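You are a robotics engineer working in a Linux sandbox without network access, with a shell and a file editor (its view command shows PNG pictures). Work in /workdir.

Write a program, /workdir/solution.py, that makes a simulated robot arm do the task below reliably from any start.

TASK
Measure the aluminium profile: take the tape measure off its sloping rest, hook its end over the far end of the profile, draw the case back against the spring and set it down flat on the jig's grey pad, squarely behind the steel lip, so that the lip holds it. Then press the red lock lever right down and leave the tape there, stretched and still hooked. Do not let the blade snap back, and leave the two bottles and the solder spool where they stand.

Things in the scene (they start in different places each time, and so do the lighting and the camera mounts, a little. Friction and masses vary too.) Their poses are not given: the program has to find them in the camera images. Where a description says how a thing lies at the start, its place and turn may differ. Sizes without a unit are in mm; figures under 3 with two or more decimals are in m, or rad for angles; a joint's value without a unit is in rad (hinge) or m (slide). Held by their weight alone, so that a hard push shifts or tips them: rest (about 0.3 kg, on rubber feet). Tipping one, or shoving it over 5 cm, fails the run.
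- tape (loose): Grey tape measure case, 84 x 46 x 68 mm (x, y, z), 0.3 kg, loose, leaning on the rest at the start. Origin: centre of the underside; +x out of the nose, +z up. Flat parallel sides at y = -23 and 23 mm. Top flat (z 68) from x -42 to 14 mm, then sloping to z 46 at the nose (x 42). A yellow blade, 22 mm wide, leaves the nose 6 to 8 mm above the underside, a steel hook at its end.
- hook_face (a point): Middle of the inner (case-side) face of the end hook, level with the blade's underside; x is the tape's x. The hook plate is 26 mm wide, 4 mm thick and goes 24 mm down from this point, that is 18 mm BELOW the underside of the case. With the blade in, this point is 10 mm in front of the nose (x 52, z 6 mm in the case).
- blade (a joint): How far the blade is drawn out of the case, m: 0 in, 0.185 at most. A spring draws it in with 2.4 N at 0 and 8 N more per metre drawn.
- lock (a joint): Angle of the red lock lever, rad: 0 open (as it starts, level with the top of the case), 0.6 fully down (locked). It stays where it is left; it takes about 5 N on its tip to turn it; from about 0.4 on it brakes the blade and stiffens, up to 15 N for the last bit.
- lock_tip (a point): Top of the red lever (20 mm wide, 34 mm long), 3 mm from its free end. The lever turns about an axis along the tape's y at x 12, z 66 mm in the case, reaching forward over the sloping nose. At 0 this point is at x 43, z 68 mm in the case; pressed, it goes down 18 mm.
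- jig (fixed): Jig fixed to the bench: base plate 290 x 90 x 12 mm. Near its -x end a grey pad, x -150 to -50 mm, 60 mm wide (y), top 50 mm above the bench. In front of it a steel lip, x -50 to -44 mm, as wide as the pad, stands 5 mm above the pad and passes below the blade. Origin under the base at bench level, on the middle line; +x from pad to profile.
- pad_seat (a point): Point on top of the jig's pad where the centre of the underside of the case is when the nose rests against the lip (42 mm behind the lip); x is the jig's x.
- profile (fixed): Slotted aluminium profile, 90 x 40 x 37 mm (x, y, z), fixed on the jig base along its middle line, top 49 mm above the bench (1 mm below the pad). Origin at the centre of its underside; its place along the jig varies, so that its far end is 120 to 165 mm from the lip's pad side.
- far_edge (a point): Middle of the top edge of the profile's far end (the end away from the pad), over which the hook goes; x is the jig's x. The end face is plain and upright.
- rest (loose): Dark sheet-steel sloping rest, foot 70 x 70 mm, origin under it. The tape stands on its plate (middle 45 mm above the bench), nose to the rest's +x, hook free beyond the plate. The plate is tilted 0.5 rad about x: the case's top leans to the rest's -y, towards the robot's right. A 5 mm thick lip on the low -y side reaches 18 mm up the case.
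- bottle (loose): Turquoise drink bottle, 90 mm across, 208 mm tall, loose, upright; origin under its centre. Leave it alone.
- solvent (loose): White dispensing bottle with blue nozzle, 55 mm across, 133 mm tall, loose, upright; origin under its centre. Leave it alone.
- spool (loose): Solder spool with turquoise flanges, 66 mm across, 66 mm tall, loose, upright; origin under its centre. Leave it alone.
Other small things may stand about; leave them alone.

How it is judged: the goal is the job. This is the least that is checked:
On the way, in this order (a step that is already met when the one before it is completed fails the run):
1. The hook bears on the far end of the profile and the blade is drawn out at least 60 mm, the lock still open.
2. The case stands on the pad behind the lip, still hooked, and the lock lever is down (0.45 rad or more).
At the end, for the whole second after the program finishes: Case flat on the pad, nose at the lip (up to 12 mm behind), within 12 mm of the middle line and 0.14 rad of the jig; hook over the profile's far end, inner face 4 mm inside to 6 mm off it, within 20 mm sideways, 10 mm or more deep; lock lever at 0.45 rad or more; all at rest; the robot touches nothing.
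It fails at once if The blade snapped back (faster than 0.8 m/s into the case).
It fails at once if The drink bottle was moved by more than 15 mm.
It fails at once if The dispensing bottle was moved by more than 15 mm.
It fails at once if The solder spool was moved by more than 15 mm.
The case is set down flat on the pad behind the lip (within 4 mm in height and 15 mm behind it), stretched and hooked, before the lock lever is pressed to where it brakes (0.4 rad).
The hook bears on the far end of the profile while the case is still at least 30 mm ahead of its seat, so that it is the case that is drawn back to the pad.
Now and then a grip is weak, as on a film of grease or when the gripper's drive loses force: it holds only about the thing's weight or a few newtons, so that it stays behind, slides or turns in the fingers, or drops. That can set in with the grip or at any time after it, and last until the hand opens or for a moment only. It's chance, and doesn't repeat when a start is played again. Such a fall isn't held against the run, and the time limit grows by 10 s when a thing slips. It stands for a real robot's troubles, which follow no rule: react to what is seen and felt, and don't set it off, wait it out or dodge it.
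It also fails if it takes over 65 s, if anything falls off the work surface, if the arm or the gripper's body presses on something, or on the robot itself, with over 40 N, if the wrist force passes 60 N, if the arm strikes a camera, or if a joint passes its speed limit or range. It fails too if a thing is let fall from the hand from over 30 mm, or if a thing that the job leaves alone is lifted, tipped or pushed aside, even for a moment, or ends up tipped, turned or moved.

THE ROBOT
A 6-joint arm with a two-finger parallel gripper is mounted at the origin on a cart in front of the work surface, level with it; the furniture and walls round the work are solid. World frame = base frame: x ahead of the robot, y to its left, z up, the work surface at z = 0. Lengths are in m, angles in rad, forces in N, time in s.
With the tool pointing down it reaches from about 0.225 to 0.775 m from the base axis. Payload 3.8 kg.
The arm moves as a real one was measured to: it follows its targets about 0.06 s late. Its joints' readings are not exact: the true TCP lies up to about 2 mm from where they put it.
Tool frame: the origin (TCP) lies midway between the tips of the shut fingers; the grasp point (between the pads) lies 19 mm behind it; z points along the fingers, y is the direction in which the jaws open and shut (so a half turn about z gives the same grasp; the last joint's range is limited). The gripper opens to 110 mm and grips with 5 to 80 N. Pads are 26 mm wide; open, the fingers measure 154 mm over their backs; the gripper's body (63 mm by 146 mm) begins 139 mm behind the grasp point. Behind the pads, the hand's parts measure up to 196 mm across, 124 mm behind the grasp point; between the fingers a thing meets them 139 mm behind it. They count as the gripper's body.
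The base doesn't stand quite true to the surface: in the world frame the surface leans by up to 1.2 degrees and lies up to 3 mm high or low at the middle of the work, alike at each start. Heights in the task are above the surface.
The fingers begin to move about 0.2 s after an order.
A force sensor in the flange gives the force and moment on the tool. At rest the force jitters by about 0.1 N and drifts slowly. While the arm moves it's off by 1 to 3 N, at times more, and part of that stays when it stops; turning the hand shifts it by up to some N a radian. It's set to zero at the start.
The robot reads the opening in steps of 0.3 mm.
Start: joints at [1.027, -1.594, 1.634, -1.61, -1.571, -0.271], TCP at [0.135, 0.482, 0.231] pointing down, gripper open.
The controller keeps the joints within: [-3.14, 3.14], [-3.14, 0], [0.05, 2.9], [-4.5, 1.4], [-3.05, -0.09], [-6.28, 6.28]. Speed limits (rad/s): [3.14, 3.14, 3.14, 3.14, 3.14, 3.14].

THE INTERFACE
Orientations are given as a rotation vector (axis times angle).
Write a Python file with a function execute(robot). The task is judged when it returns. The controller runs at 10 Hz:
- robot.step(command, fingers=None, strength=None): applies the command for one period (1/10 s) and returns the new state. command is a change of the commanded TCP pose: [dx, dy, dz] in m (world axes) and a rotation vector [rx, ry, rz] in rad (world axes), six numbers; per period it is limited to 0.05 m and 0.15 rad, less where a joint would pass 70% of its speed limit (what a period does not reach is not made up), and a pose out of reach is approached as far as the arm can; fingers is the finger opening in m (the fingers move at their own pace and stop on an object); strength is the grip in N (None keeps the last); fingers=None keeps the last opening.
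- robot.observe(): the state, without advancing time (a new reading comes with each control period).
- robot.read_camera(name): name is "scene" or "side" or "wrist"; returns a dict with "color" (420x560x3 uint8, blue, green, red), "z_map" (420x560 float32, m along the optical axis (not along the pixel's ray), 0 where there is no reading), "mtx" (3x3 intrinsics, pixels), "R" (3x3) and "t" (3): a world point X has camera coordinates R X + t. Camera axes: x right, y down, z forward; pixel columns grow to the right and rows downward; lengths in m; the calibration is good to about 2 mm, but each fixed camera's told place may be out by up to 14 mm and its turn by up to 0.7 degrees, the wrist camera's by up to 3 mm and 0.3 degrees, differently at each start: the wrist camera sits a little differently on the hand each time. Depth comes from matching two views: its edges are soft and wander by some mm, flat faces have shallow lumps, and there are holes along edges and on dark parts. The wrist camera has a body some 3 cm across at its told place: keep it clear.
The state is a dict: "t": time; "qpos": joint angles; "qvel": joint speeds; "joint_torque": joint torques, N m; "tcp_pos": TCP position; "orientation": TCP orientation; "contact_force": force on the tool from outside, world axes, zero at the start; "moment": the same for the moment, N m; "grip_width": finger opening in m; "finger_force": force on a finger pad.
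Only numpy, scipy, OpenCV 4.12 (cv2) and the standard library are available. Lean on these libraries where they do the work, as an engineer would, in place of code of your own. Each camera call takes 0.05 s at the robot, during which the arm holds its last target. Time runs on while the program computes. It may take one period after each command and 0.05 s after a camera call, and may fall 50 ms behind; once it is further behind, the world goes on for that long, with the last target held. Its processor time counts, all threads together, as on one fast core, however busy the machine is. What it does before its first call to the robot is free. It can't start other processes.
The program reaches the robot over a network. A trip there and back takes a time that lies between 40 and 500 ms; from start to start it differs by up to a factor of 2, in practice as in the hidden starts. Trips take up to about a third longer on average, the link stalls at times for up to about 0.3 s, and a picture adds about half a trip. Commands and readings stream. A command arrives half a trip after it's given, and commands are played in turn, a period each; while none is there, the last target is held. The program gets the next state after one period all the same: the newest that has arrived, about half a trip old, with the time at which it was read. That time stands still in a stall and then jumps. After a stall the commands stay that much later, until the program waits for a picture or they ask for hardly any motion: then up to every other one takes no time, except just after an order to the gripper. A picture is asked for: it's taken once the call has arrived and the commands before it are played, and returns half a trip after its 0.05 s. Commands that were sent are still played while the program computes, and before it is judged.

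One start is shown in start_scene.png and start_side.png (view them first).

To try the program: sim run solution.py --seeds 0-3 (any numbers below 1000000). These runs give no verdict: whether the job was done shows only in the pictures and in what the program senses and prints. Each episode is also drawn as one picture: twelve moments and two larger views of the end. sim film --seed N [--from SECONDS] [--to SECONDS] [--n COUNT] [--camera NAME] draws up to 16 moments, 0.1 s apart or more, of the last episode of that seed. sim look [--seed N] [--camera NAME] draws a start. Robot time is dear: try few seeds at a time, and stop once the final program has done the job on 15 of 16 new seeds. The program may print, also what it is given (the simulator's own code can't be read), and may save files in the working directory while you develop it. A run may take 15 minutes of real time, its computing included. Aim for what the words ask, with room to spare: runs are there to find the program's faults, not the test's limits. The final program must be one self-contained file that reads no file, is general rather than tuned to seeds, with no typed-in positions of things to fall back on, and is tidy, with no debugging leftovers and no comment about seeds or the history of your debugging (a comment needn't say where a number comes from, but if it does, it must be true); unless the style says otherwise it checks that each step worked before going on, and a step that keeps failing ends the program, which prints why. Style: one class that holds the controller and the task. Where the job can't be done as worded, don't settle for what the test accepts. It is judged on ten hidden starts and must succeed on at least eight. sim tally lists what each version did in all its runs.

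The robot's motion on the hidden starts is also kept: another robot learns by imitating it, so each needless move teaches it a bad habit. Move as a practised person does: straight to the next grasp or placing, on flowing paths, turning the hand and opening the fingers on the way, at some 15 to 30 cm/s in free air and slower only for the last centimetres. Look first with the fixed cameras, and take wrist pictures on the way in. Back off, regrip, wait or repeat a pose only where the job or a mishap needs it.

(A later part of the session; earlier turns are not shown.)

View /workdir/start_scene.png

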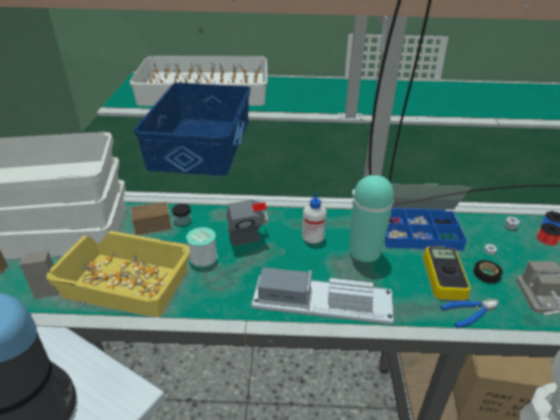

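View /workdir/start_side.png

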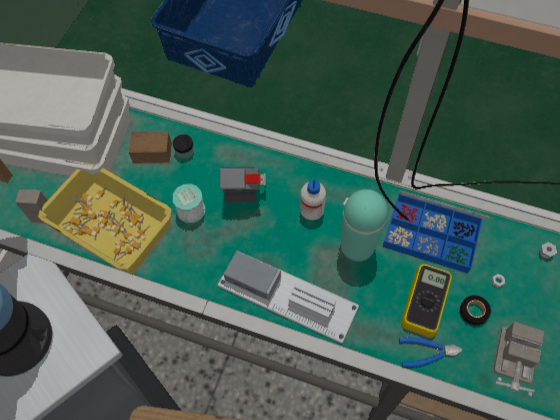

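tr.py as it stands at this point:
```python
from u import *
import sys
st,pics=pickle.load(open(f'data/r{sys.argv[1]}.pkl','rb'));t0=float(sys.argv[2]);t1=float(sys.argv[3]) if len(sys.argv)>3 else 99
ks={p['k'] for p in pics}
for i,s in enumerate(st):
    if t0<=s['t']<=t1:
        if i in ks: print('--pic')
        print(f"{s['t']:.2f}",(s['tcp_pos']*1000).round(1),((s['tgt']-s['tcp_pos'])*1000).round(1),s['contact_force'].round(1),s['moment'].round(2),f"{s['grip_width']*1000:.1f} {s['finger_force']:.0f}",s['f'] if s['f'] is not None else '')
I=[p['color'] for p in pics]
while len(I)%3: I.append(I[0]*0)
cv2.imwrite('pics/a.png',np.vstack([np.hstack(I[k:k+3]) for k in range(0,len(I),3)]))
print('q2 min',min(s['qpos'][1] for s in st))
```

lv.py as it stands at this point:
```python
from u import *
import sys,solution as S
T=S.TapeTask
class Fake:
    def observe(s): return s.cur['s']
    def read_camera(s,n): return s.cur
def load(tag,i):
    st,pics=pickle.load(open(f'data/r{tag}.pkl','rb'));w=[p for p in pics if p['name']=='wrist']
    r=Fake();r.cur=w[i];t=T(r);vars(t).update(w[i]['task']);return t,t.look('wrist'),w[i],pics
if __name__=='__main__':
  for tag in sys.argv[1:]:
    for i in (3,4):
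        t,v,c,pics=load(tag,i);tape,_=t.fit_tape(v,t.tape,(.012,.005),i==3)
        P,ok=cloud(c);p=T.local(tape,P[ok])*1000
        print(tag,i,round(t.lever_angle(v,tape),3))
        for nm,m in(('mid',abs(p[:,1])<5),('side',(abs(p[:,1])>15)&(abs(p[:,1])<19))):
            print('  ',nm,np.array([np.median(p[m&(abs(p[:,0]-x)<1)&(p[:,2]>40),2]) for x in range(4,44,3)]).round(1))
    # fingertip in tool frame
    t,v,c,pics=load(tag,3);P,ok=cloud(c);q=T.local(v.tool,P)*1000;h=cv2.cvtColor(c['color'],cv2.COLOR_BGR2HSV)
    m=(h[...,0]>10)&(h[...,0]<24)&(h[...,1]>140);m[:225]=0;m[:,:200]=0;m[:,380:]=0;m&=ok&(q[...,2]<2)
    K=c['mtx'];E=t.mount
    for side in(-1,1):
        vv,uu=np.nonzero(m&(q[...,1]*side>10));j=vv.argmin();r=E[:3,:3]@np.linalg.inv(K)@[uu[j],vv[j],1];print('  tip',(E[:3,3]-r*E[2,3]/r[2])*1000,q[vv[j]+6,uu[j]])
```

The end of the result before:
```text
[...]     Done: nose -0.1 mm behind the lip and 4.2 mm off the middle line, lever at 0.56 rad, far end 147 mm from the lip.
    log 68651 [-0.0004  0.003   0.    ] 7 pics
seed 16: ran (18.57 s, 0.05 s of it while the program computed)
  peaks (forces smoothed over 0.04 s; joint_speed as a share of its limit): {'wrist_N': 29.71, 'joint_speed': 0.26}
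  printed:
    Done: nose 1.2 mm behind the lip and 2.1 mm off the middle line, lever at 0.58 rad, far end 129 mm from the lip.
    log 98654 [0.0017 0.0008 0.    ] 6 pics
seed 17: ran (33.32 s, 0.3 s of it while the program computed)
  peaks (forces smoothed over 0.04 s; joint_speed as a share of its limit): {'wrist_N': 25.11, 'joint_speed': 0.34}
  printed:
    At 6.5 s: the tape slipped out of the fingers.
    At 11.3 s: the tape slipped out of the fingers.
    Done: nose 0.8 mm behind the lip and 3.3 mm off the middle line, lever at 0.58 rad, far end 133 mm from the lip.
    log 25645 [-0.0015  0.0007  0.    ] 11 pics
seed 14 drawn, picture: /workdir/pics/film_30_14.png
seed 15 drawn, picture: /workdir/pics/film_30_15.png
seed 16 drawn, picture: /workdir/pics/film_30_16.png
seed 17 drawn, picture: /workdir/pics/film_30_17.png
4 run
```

```bash
cd /workdir; python3 tr.py 25645 5.4 17 | cut -c1-120 | awk 'NR<22 || (NR>42 && NR<66)'; cp pics/a.png pics/b.png; python3 tr.py 68651 12.6 | cut -c1-120; python3 -c "
from lv import *
for tag,I in(('68651',(3,4,5)),('39103',(3,4)),('98654',(3,4))):
  for i in I:
    t,v,c,_=load(tag,i);a=t.inspect();print(tag,i,a,t.nose_on_jig(t.tape),t.turn_between(t.jig,t.tape))
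"
```

View /workdir/pics/b.png

```text
5.48 [603.1 -79.   69.6] [ 0.1 -0.1  0. ] [ 1.7 -1.1  0.8] [-1.19  0.54 -0.03] 78.0 0 0.0
5.58 [603.2 -79.1  69.5] [ 0.  -0.1  0.1] [ 1.4 -1.3  0.9] [-1.17  0.53 -0.03] 78.0 0 0.0
5.68 [603.2 -79.1  69.6] [ 0. -0.  0.] [ 1.6 -1.4  0.9] [-1.18  0.55 -0.03] 68.9 0 0.0
5.78 [603.3 -79.   69.8] [-0.1 -0.1 -0.1] [1.8 0.8 0.9] [-0.64  0.42  0.1 ] 43.8 60 0.0
5.88 [603.3 -79.   69.8] [-0.1 -0.1 -0.1] [2.  0.2 1.1] [-0.76  0.32  0.05] 43.8 60 
5.92 [603.2 -79.   69.8] [-0.1 -0.2  0.1] [ 3.   0.2 -0.8] [-1.01  0.15 -0.1 ] 43.8 60 
5.92 [603.2 -79.   69.8] [-0.6 -1.4  3.4] [ 3.   0.2 -0.8] [-1.01  0.15 -0.1 ] 43.8 60 
6.17 [602.2 -80.8  74. ] [-0.8 -3.   8. ] [ 2.3 -0.3 -4.4] [-1.82  0.74 -0.03] 45.1 19 
6.28 [600.9 -84.   82.2] [-1.3 -4.2 11.5] [ 2.  -1.9 -3.1] [-1.88  0.85 -0.04] 44.9 19 
6.38 [599.2 -88.9  95. ] [-1.4 -3.8 10.8] [ 1.6 -2.3 -2.3] [-1.86  0.84 -0.04] 43.8 19 
6.47 [597.4 -93.5 106. ] [-2.4 -4.7 10.9] [-0.3 -4.6  0.9] [-1.97  1.07  0.09] 31.8 2 
6.58 [594.6 -99.2 116.9] [-5.4 -7.5  7.2] [ 2.9 -0.8  0.6] [-1.14  0.45 -0.08] 4.0 0 0.078
6.67 [ 589.9 -106.1  123.8] [-0.7 -0.6  0.5] [ 0.6 -1.6  2.6] [-1.06  0.7   0.02] 0.5 0 0.078
6.78 [ 589.  -106.9  125. ] [-0.4 -1.   2.6] [ 1.7 -0.7 -0.7] [-1.12  0.61 -0.02] 0.5 0 0.078
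6.88 [ 588.2 -108.2  129. ] [-0.9 -2.7  7.6] [ 1.9 -0.5 -1.3] [-1.11  0.62 -0.01] 14.7 0 0.078
6.98 [ 587.  -111.3  138.1] [-1.4 -3.6 10.4] [ 2.6 -0.9 -1.3] [-1.1   0.6  -0.03] 52.9 0 0.078
7.08 [ 585.5 -115.1  149. ] [-1.7 -3.9 11.7] [ 1.2 -0.3  0.1] [-1.11  0.6  -0.03] 74.2 0 0.078
7.17 [ 583.7 -119.2  161.3] [-1.3 -3.  12.7] [ 1.2 -2.1 -0.4] [-1.27  0.67 -0.02] 77.4 0 0.078
7.28 [ 582.2 -122.6  174.4] [-0.4 -1.  15. ] [ 0.3 -2.5 -1.6] [-1.41  0.73 -0.01] 78.0 0 0.078
7.38 [ 581.4 -124.1  191.1] [ 0.3  0.3 15.3] [ 1.6 -1.9 -0.1] [-1.04  0.56 -0.04] 78.0 0 0.078
7.48 [ 581.5 -124.1  208.2] [ 0.3  0.3 15.2] [ 2.5 -0.4  0.1] [-0.61  0.37 -0.05] 78.0 0 0.078
9.94 [599.9 -88.1  94.1] [ 0.2  0.8 -1.3] [ 1.8 -1.4  1.4] [-1.21  0.55 -0.03] 78.0 0 0.078
10.04 [601.6 -83.5  82.6] [ 0.3  0.6 -1.4] [ 1.1 -0.3  0.2] [-1.17  0.56 -0.04] 78.0 0 0.078
10.15 [602.8 -79.9  73.5] [ 0.3  0.1 -0.5] [ 1.6 -0.  -0.7] [-1.21  0.58 -0.02] 78.0 0 0.078
10.24 [603.3 -78.7  70.3] [ 0.2  0.  -0.3] [ 2.  -0.7  0.4] [-1.21  0.56 -0.03] 78.0 0 0.078
10.34 [603.5 -78.5  69.8] [ 0.1 -0.1  0.1] [ 1.8 -0.8  1. ] [-1.19  0.55 -0.03] 78.0 0 0.0
10.44 [603.5 -78.6  69.9] [ 0. -0.  0.] [ 1.8 -1.1  1.1] [-1.18  0.55 -0.04] 78.0 0 0.0
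10.55 [603.5 -78.6  69.9] [ 0. -0.  0.] [ 1.8 -1.1  1.1] [-1.18  0.55 -0.02] 68.9 0 0.0
10.65 [603.5 -78.6  69.9] [0.  0.1 0. ] [ 1.5 -1.5  0.7] [-1.38  0.6  -0.02] 43.5 60 0.0
10.74 [603.5 -78.6  69.9] [0.  0.1 0. ] [ 2.  -1.4  0.3] [-1.42  0.56 -0.03] 43.5 60 
10.84 [603.3 -78.7  70.1] [0.2 0.1 0.1] [ 2.2 -0.8 -2.2] [-1.63  0.63 -0.04] 45.1 20 
10.94 [602.8 -79.9  73. ] [ 0.2 -0.1  0.5] [ 1.7 -1.3 -2.6] [-1.87  0.8  -0.05] 45.4 13 
11.05 [601.4 -83.2  81.7] [0.3 0.  0.5] [ 1.5 -1.3 -2.5] [-1.93  0.87 -0.03] 45.1 13 
11.14 [600.  -87.3  92.3] [ 0.  -0.4  1.7] [ 1.2 -2.1 -2. ] [-1.85  0.84 -0.03] 44.6 13 
11.24 [598.2 -91.9 104.4] [-0.1 -0.3  1.7] [ 1.6 -2.6 -1.6] [-1.74  0.76 -0.04] 42.5 13 
11.35 [595.2 -98.1 116.3] [0.1 0.4 0.8] [ 2.9 -2.5  0.1] [-1.18  0.46 -0.09] 5.1 0 
11.44 [ 590.5 -105.1  123.1] [-1.1 -1.2  1.1] [-0.5 -2.   3.2] [-1.1   0.77  0.05] 0.8 0 0.078
11.54 [ 589.3 -106.5  124.9] [-0.   0.1 -0.5] [ 2.2 -0.4 -0.5] [-1.1   0.61 -0.02] 0.5 0 0.078
11.65 [ 588.6 -107.5  128. ] [ 0.2  0.  -0.3] [ 1.6 -1.2 -0.9] [-1.12  0.6  -0.02] 9.6 0 0.078
11.74 [ 587.5 -110.1  135.6] [-0.  -0.4  1.1] [ 2.1 -1.1 -0.5] [-1.08  0.61 -0.03] 42.7 0 0.078
11.85 [ 585.8 -114.4  148.1] [-0.  -0.2  0.5] [ 2.4 -1.   0.3] [-1.11  0.58 -0.03] 73.4 0 0.078
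11.94 [ 584.2 -118.3  159.4] [-0.2 -0.4  1.5] [ 1.7 -1.8 -0.4] [-1.28  0.66 -0.03] 77.4 0 0.078
12.05 [ 582.5 -122.   173.4] [0.1 0.1 0.7] [ 0.9 -4.2 -0.6] [-1.46  0.75 -0.02] 78.0 0 0.078
12.15 [ 581.7 -123.7  188.5] [0.3 0.4 1. ] [ 1.3 -3.4 -0.4] [-1.15  0.62 -0.05] 78.0 0 0.078
12.62 [ 452.4 -130.6   78.6] [ 0.2 -0.2  0.1] [-1.4 -0.9 -1. ] [ 0.5   0.22 -0.09] 44.1 60 
12.72 [ 452.4 -130.6   77.9] [ 0.2 -0.3  0.1] [-0.8 -0.9 -0.9] [ 0.51  0.2  -0.1 ] 44.1 60 
12.82 [ 452.4 -130.5   77.1] [ 0.2 -0.3  0. ] [-4.   1.3  7.3] [ 1.27  1.18 -0.1 ] 44.1 60 
12.92 [ 452.6 -130.4   76.8] [ 0.  -0.4 -0.5] [-6.9  4.5 15. ] [ 2.29  1.98 -0.13] 44.1 60 
13.02 [ 452.5 -130.4   77. ] [ 0.1 -0.4 -0. ] [-2.6  1.1  3.5] [ 1.17  0.63 -0.16] 43.8 60 0.064055
13.12 [ 452.6 -130.5   77. ] [ 0.  -0.4 -0. ] [-2.3  1.1  3.4] [ 1.15  0.48 -0.16] 43.8 60 0.064055
13.22 [ 452.6 -130.6   77. ] [ 0.  -0.3 -0. ] [-0.2 -2.6  1.2] [ 0.02 -0.01  0.06] 48.9 0 0.064055
13.32 [ 452.6 -130.8   77. ] [ 0. -0. -0.] [-0.5 -2.9  0.2] [-0.    0.01  0.08] 62.2 0 
13.43 [ 452.5 -130.8   77.6] [ 0.1 -0.   0.1] [-0.4 -2.7 -0.9] [-0.03 -0.02  0.06] 63.8 0 
13.53 [ 452.4 -130.8   82.8] [ 0.2 -0.1  1.4] [-0.8 -2.5 -2. ] [-0.03 -0.03  0.06] 64.1 0 
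13.62 [ 452.5 -130.8   93.8] [ 0.1 -0.1  2.7] [-0.7 -2.6  0.4] [-0.02 -0.02  0.08] 64.1 0 
13.72 [ 452.6 -130.9  106.8] [-0.   0.1  2.7] [-0.1 -2.3 -0.7] [0.03 0.03 0.06] 64.1 0 
13.82 [ 452.8 -131.8  119.2] [-0.  -0.   2.5] [-0.5 -1.3  1.1] [0.29 0.09 0.08] 64.1 0 
13.93 [ 454.2 -137.5  127.5] [ 0.1 -1.3  1.3] [-1.5 -0.3  1.4] [0.24 0.1  0.06] 64.1 0 
14.02 [ 456.4 -147.4  131. ] [ 0.6 -3.5  0.6] [-1.  -1.9  0.2] [0.02 0.02 0.06] 64.1 0 
14.12 [ 459.2 -160.7  133.6] [ 0.5 -2.6  0.4] [-0.4 -2.6 -0.3] [-0.12 -0.02  0.06] 64.1 0 
14.22 [ 461.5 -171.6  135.7] [ 0.4 -2.2  0.4] [-0.5 -4.4  0.8] [-0.33 -0.07  0.07] 64.1 0 
14.32 [ 462.6 -176.4  136.6] [ 0.2 -0.8  0.2] [-0.1 -3.3  0.2] [-0.11 -0.03  0.07] 64.1 0 
--pic
14.57 [ 462.8 -177.4  136.8] [0. 0. 0.] [-0.5 -2.3  0.1] [-0.01  0.02  0.05] 64.1 0 0.01
14.67 [ 462.8 -177.4  136.8] [0. 0. 0.] [-0.6 -2.2  0.4] [-0.02  0.01  0.07] 64.1 0 0.01
14.78 [ 462.8 -177.4  136.8] [ 0. -0.  0.] [-0.6 -2.4  0.2] [-0.01  0.01  0.06] 57.1 0 0.01
14.88 [ 462.8 -177.4  136.8] [ 0. -0.  0.] [-0.7 -2.3  0.2] [-0.01  0.    0.07] 23.0 0 0.01
14.97 [ 462.8 -177.4  136.8] [-0.  0.  0.] [-0.4 -2.3  0.3] [-0.01  0.02  0.06] 12.0 0 
15.07 [ 462.8 -177.4  136.4] [-0.   0.   0.1] [-0.1 -2.5  1.2] [0.   0.01 0.07] 10.1 0 
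15.18 [ 462.6 -177.6  133.3] [-0.1  0.  -0.4] [-0.5 -2.1  1.3] [0.03 0.02 0.08] 10.1 0 
15.28 [ 462.1 -177.8  127.2] [-0.1 -0.  -0.9] [-0.7 -2.7  0.8] [-0.    0.04  0.07] 9.9 0 
15.38 [ 461.6 -178.   120.8] [-0.1 -0.  -0.8] [-0.8 -2.8  0.7] [-0.02  0.01  0.07] 9.9 0 
15.47 [ 461.4 -178.   115.9] [ 0.  -0.  -0.5] [-0.6 -3.   1.2] [-0.01  0.01  0.07] 9.9 0 
15.57 [ 461.6 -178.   112.1] [-0.1  0.1 -0.7] [-1.8 -2.7  6.1] [0.18 0.34 0.09] 9.9 3 
15.68 [ 461.6 -177.9  109.1] [-0.2  0.2 -0.8] [-1.5 -2.6  5.9] [0.22 0.26 0.09] 9.9 3 
15.77 [ 461.6 -177.9  108. ] [-0.2  0.1 -0.5] [-1.5 -2.3  6.1] [0.28 0.25 0.08] 9.9 3 
15.87 [ 461.7 -177.9  107.8] [-0.2  0.1 -0.3] [-1.7 -2.2  6.8] [0.31 0.31 0.09] 9.9 3 
15.97 [ 461.7 -177.8  106.6] [-0.2  0.1 -0.6] [-1.5 -2.1  7.6] [0.45 0.35 0.09] 9.9 3 
16.07 [ 461.7 -177.8  105.3] [-0.2  0.1 -0.6] [-1.6 -1.8  7.3] [0.45 0.3  0.08] 9.9 3 
16.18 [ 461.8 -177.8  104. ] [-0.3  0.1 -0.6] [-1.5 -1.8  7.7] [0.46 0.3  0.09] 9.9 3 
16.27 [ 461.6 -177.9  102.8] [-0.1  0.2 -0.6] [-4.1 -1.6 11.9] [0.55 1.23 0.15] 10.1 8 
16.38 [ 461.8 -177.9  101.8] [-0.3  0.3 -1. ] [-5.1 -1.1 16.6] [0.78 1.46 0.17] 10.1 10 
16.48 [ 461.9 -178.   101.2] [-0.4  0.4 -1.2] [-6.  -0.7 19.6] [0.94 1.68 0.18] 10.1 11 
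16.57 [ 461.9 -178.   101. ] [-0.4  0.4 -1.2] [-6.4 -0.9 20.8] [0.98 1.76 0.19] 10.1 12 0.078
16.68 [ 461.9 -178.   101.1] [-0.4  0.4 -1.2] [-6.  -1.3 18.8] [0.81 1.59 0.18] 10.1 11 0.078
16.77 [ 461.6 -178.   102.2] [-0.1  0.4 -0.7] [-6.9 -3.5  9.1] [-0.08  1.86  0.14] 16.8 5 0.078
16.88 [ 461.4 -177.8  106.7] [0.1 0.1 0.1] [-0.3 -2.8 -2.6] [ 0.03 -0.    0.07] 52.3 0 0.078
16.97 [ 461.3 -178.   118.4] [ 0.2 -0.2  3.2] [-1.  -3.2 -0.4] [-0.02 -0.03  0.08] 74.0 0 0.078
17.07 [ 461.4 -178.7  138.9] [ 0.  -0.1  2.5] [-0.5 -2.8  0.1] [ 0.   -0.01  0.07] 77.7 0 0.078
17.17 [ 461.4 -179.3  157.3] [-0.1 -0.   4. ] [-1.  -2.   0.5] [-0.01  0.01  0.08] 78.0 0 0.078
17.27 [ 461.5 -179.9  177.2] [-0.2  0.1  2.4] [-2.  -2.7  1.9] [-0.01 -0.    0.07] 78.0 0 0.078
17.38 [ 461.5 -180.2  186.9] [-0.2  0.1  0.9] [-1.3 -3.4  2.3] [-0.01 -0.    0.08] 78.0 0 0.078
--pic
17.61 [ 461.3 -180.1  188.4] [-0.  0. -0.] [-0.9 -3.  -0.2] [-0.02 -0.02  0.08] 78.0 0 0.01
17.72 [ 461.3 -180.1  188.4] [ 0.  0. -0.] [-0.7 -2.8 -0.1] [-0.01 -0.02  0.08] 78.0 0 0.01
17.82 [ 461.3 -180.1  188.4] [ 0.  0. -0.] [-0.7 -2.8 -0.1] [-0.02 -0.01  0.08] 71.3 0 0.01
17.92 [ 461.3 -180.1  188.4] [ 0. -0. -0.] [-0.8 -3.2 -0. ] [-0.02 -0.03  0.08] 35.8 0 0.01
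18.02 [ 461.3 -180.1  188.4] [-0.  0.  0.] [-0.8 -3.   0. ] [-0.02 -0.02  0.08] 13.3 0 
18.12 [ 461.3 -180.1  188. ] [-0.1  0.   0.1] [-0.9 -3.   1.2] [-0.    0.    0.08] 10.4 0 
18.22 [ 461.5 -179.9  184.8] [-0.   0.  -0.3] [-0.4 -3.2  1.3] [-0.    0.03  0.08] 10.1 0 
18.32 [ 461.9 -179.7  178.8] [-0.   0.1 -0.8] [-0.9 -3.1  0.9] [0.   0.02 0.06] 9.9 0 
18.42 [ 462.2 -179.3  171.8] [ 0.   0.1 -0.8] [-0.3 -3.3 -0. ] [-0.02  0.01  0.07] 9.9 0 
18.52 [ 462.6 -179.   164.8] [ 0.   0.  -0.8] [-0.4 -3.2 -0.2] [-0.01  0.01  0.08] 9.9 0 
18.62 [ 463.  -178.7  157.8] [ 0.   0.  -0.8] [-1.2 -2.3  0.5] [-0.03 -0.    0.07] 9.9 0 
18.72 [ 463.4 -178.3  150.8] [ 0.   0.  -0.8] [-0.5 -2.5  0.7] [-0.    0.    0.08] 9.9 0 
18.82 [ 463.8 -178.   143.8] [ 0.   0.  -0.8] [-0.3 -2.5  0.7] [-0.    0.02  0.06] 9.9 0 
18.92 [ 464.2 -177.7  136.8] [ 0.   0.  -0.8] [-1.9 -2.5  0.5] [-0.    0.01  0.07] 9.9 0 
19.01 [ 464.6 -177.4  130.4] [ 0.1  0.1 -1.4] [-0.8 -3.2  0.6] [-0.01  0.01  0.07] 9.9 0 
19.12 [ 465.  -177.   123.2] [ 0.1  0.  -0.8] [-1.  -2.  -0.1] [-0.01  0.01  0.06] 9.9 0 
19.22 [ 465.2 -176.8  117.7] [ 0.1  0.  -0.6] [-0.8 -3.5  0.5] [-0.    0.    0.07] 9.9 0 
19.32 [ 465.2 -176.7  113.5] [ 0.  -0.  -0.4] [-1.1 -2.4  0.7] [-0.    0.01  0.07] 9.9 0 
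19.42 [ 465.3 -176.6  109.9] [ 0.   0.  -0.5] [-0.5 -2.7  0.4] [-0.01  0.01  0.07] 9.9 0 
19.52 [ 465.2 -176.5  108. ] [ 0.1 -0.  -0.2] [-0.1 -2.6  0.4] [-0.01  0.02  0.07] 9.9 0 
19.62 [ 465.3 -176.5  107.6] [ 0.  -0.   0.1] [-0.7 -2.7  1.2] [-0.    0.01  0.07] 9.9 0 
19.72 [ 465.3 -176.5  106.5] [-0.   0.  -0.2] [-0.6 -2.6  0.9] [-0.01  0.02  0.07] 9.9 0 
19.81 [ 465.3 -176.5  105.2] [ 0.   0.  -0.3] [-0.7 -2.7  0.8] [-0.02  0.02  0.07] 9.9 0 
19.92 [ 465.3 -176.4  103.7] [ 0.   0.  -0.2] [-0.7 -2.6  0.9] [-0.01  0.01  0.06] 9.9 0 
20.01 [ 465.5 -176.5  102.6] [-0.1  0.1 -0.5] [-2.2 -2.7  6.8] [0.21 0.5  0.09] 9.9 3 
20.12 [ 466.  -176.6  101.5] [-0.6  0.2 -0.8] [ 0.6 -1.7  9. ] [ 0.43 -0.31  0.09] 10.1 5 
20.22 [ 466.1 -176.6  100.4] [-0.7  0.3 -1.1] [-1.7 -1.7 13.9] [0.56 0.35 0.11] 10.1 7 
20.32 [ 466.1 -176.6   99.1] [-0.7  0.3 -1.2] [-0.8 -0.1 17. ] [0.98 0.3  0.11] 10.1 9 
20.42 [ 466.  -176.7   98.2] [-0.6  0.5 -1.3] [-3.4 -2.  19. ] [0.59 1.1  0.22] 10.1 18 
20.52 [ 466.1 -176.8   97.5] [-0.6  0.6 -1.5] [-6.3 -1.6 24.5] [0.87 1.92 0.24] 10.4 20 
20.62 [ 466.1 -177.    97.3] [-0.7  0.7 -1.7] [-5.9 -1.3 28.4] [1.04 2.01 0.26] 10.4 20 0.078
20.72 [ 466.1 -176.9   97.4] [-0.6  0.7 -1.7] [-5.1 -1.5 24.6] [0.97 1.63 0.24] 10.4 21 0.078
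20.81 [ 465.7 -176.8   98. ] [-0.3  0.5 -0.8] [-1.8 -6.5  6.2] [-1.13  0.53  0.09] 15.2 4 0.078
20.92 [ 465.2 -176.3  102.3] [ 0.2 -0.1  0.3] [-0.8 -2.7 -3. ] [-0.01  0.    0.08] 52.6 0 0.078
21.02 [ 465.1 -176.7  115.6] [ 0.2 -0.2  1.8] [-0.4 -2.1 -1.2] [-0.01  0.01  0.07] 74.8 0 0.078
21.12 [ 465.1 -177.4  134.7] [-0.  -0.1  2.5] [-0.8 -3.5 -0.9] [0.   0.02 0.07] 77.7 0 0.078
21.22 [ 465.  -178.   154.8] [-0.1 -0.   2.4] [-0.1 -3.   0.2] [-0.01  0.03  0.06] 78.0 0 0.078
21.32 [ 464.9 -178.6  173.9] [-0.2  0.   2.5] [-1.4 -3.4  2.3] [-0.    0.02  0.09] 78.0 0 0.078
21.42 [ 464.9 -179.   186. ] [-0.2  0.1  1.3] [-0.1 -2.6  2. ] [-0.01  0.03  0.07] 78.0 0 0.078
q2 min -1.673136
68651 3 -0.03184483582543276 [-0.0496 -0.0021  0.0491] [ 0.0062  0.0079 -0.0224]
68651 4 0.512252809005641 [-0.0499  0.0022  0.0493] [ 0.0072  0.002  -0.007 ]
68651 5 0.5639711427231433 [-0.0499  0.0042  0.0492] [0.0092 0.0012 0.0019]
39103 3 -0.020655102960211953 [-0.0526  0.0015  0.0495] [0.006  0.0054 0.0247]
39103 4 0.5644934002764949 [-0.0524  0.0021  0.0494] [ 0.0066 -0.0018  0.0215]
98654 3 -0.045107261369517974 [-0.0511  0.0012  0.0491] [0.0156 0.0024 0.0101]
98654 4 0.5767850565579299 [-0.0512  0.0021  0.0494] [ 0.0108 -0.005   0.0353]
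```

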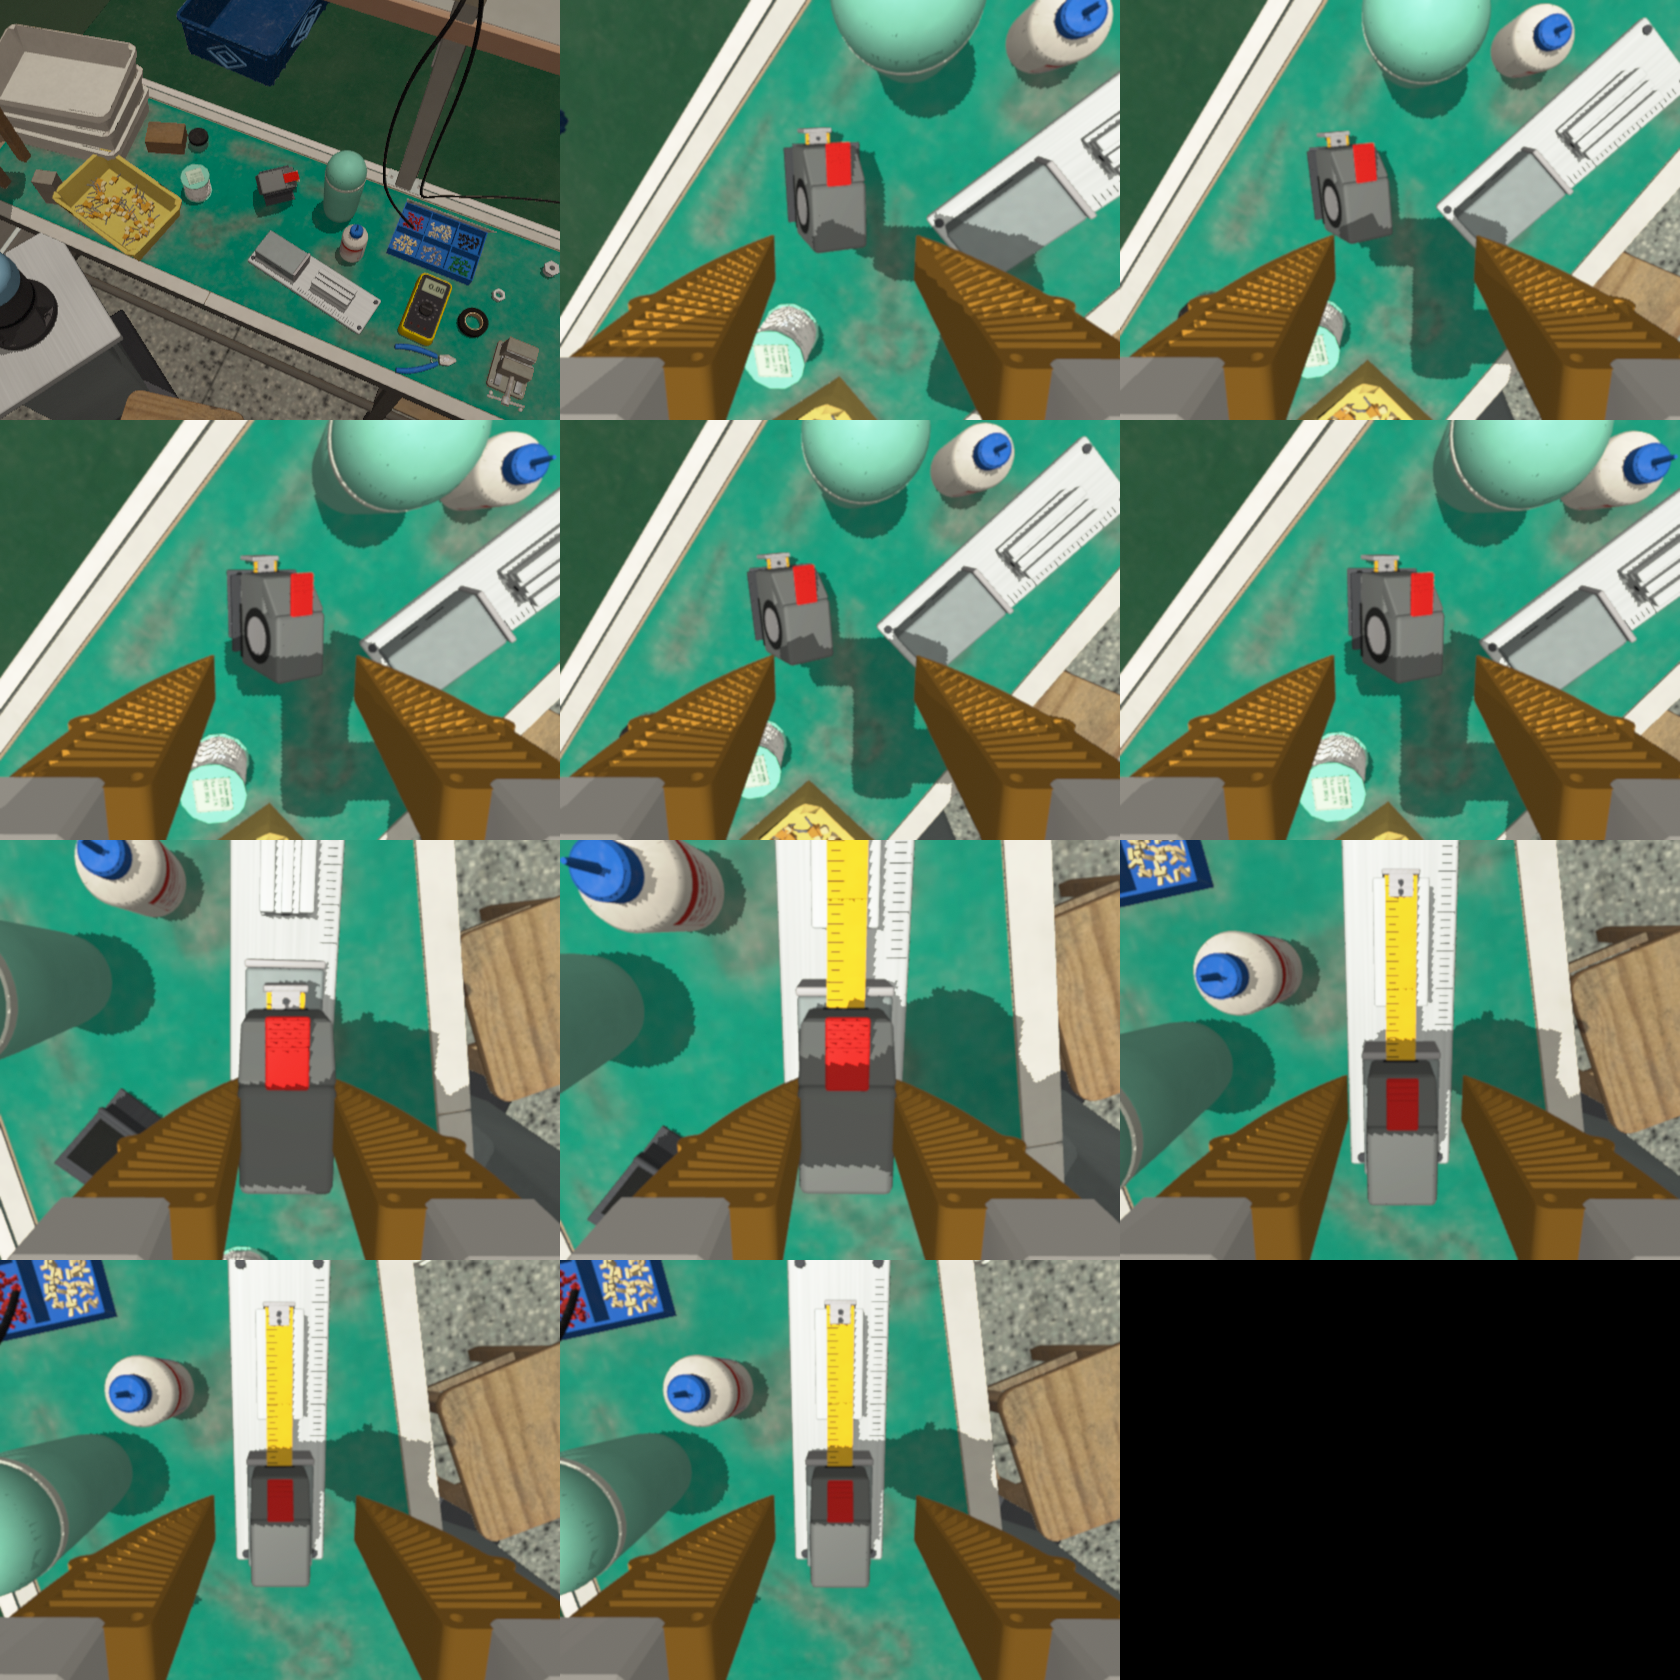

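```bash
cd /workdir; cat > probe.py <<'E'

def lock(self):
    at=lambda x,y,z: self.tape @ self.pose((x, y, z), pitch=np.pi)
    self.glide((self.shifted(self.target, (0, 0, 0.055)), 0.15), (at(.043,0,.088), 0.15), blend=0.3)
    self.inspect()
    def touch(x,y,W,z0,z1,F):
        self.glide((at(x,y,z0+.002),.1),fingers=W,blend=.2); self.wait_for(lambda s: abs(s["grip_width"]-W)<0.002,W); f0=self.state['contact_force'];m0=self.state['moment'];o=[]
        for zz in np.arange(z0,z1,-.001):
            self.step(at(x,y,zz)); f=(self.state['contact_force']-f0)@self.tape[:3,:3]; m=(self.state['moment']-m0)@self.tape[:3,:3]
            if f[2]>1.5: o.append('%.1f:%.0f/%.0f/%.0f[%.0f]'%(self.local(self.tape,self.state['tcp_pos'])[2]*1000,f[2],f[0],f[1],self.state['finger_force']))
            if f[2]>F: break
        self.glide((at(x,y,z0+.002),.08),blend=.2,limit=70); print((x,y,W),*o)
    touch(.062,0,0,.070,.046,4)
    touch(.044,0,.012,.070,.046,17)
    for x,y,W in ((.044,0,.012),(.044,0,0),(.044,.006,0),(.044,-.006,0),(.048,0,0),(.052,0,0),(.056,0,0),(.048,0,.012),(.040,0,.012),(.044,0,.024),(.044,0,.034)):
        touch(x,y,W,.059,.046,12)
    self.glide((at(.043,0,.12),.1),fingers=.078); return self.inspect()
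TapeTask.lock=lock
E
cat solution.py tail.py probe.py > dev.py; sim run dev.py --seeds 15
```

```text
seed 15: ran (44.09 s, 0.05 s of it while the program computed)
  peaks (forces smoothed over 0.04 s; joint_speed as a share of its limit): {'wrist_N': 31.5, 'joint_speed': 0.33}
  printed:
    (0.062, 0, 0) 55.1:3/-0/-0[1] 54.4:7/-1/-1[3]
    (0.044, 0, 0.012) 65.3:5/-1/-1[2] 64.5:5/-1/-1[2] 63.5:5/-1/-1[3] 62.6:6/-1/-1[3] 61.6:6/-1/-1[3] 60.6:6/-1/-1[3] 59.7:6/-1/-1[3] 58.6:6/-1/-1[3] 57.6:6/-1/-1[3] 56.7:7/-2/-1[3] 55.7:7/-2/-1[3] 54.6:9/-2/-4[6] 53.7:11/-3/-3[7] 52.7:12/-3/-4[7] 51.8:13/-4/-4[8] 50.9:13/-4/-4[8] 49.9:14/-5/-5[9] 49.1:19/-5/-6[11]
    (0.044, 0, 0.012) 52.4:3/-1/1[1] 51.7:5/-1/1[2] 50.8:8/-1/-2[5] 50.0:13/-2/-4[8]
    (0.044, 0, 0) 53.7:6/-1/-1[3] 53.0:12/-2/1[6]
    (0.044, 0.006, 0) 53.6:5/-1/0[2] 52.9:11/-2/-1[5] 52.3:16/-3/-1[8]
    (0.044, -0.006, 0) 52.9:4/-1/-2[2] 52.0:8/-2/-4[4] 51.2:11/-3/-4[5] 50.5:17/-3/-6[8]
    (0.048, 0, 0) 54.0:6/-2/-2[2] 53.2:11/-2/-1[5] 52.6:16/-2/-2[8]
    (0.052, 0, 0) 53.8:6/-1/-1[3] 53.3:11/-1/-2[5] 52.7:16/-1/-3[8]
    (0.056, 0, 0) 53.9:6/-1/-1[3] 53.3:11/0/-2[5] 52.7:16/-0/-3[8]
    (0.048, 0, 0.012) 53.8:3/-1/0[1] 53.1:8/-1/-1[4] 52.5:13/-1/-1[6]
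    (0.04, 0, 0.012) 55.1:2/1/-0[1] 54.8:3/1/-0[1] 53.9:5/1/-1[2] 53.3:11/-1/-1[4] 52.6:18/-3/-3[8]
    (0.044, 0, 0.024)
    (0.044, 0, 0.034)
    Done: nose 0.6 mm behind the lip and 0.0 mm off the middle line, lever at 0.56 rad, far end 147 mm from the lip.
    log 68651 [-0.0007  0.003   0.    ] 6 pics
seed 15 drawn, picture: /workdir/pics/film_31_15.png
1 run
```

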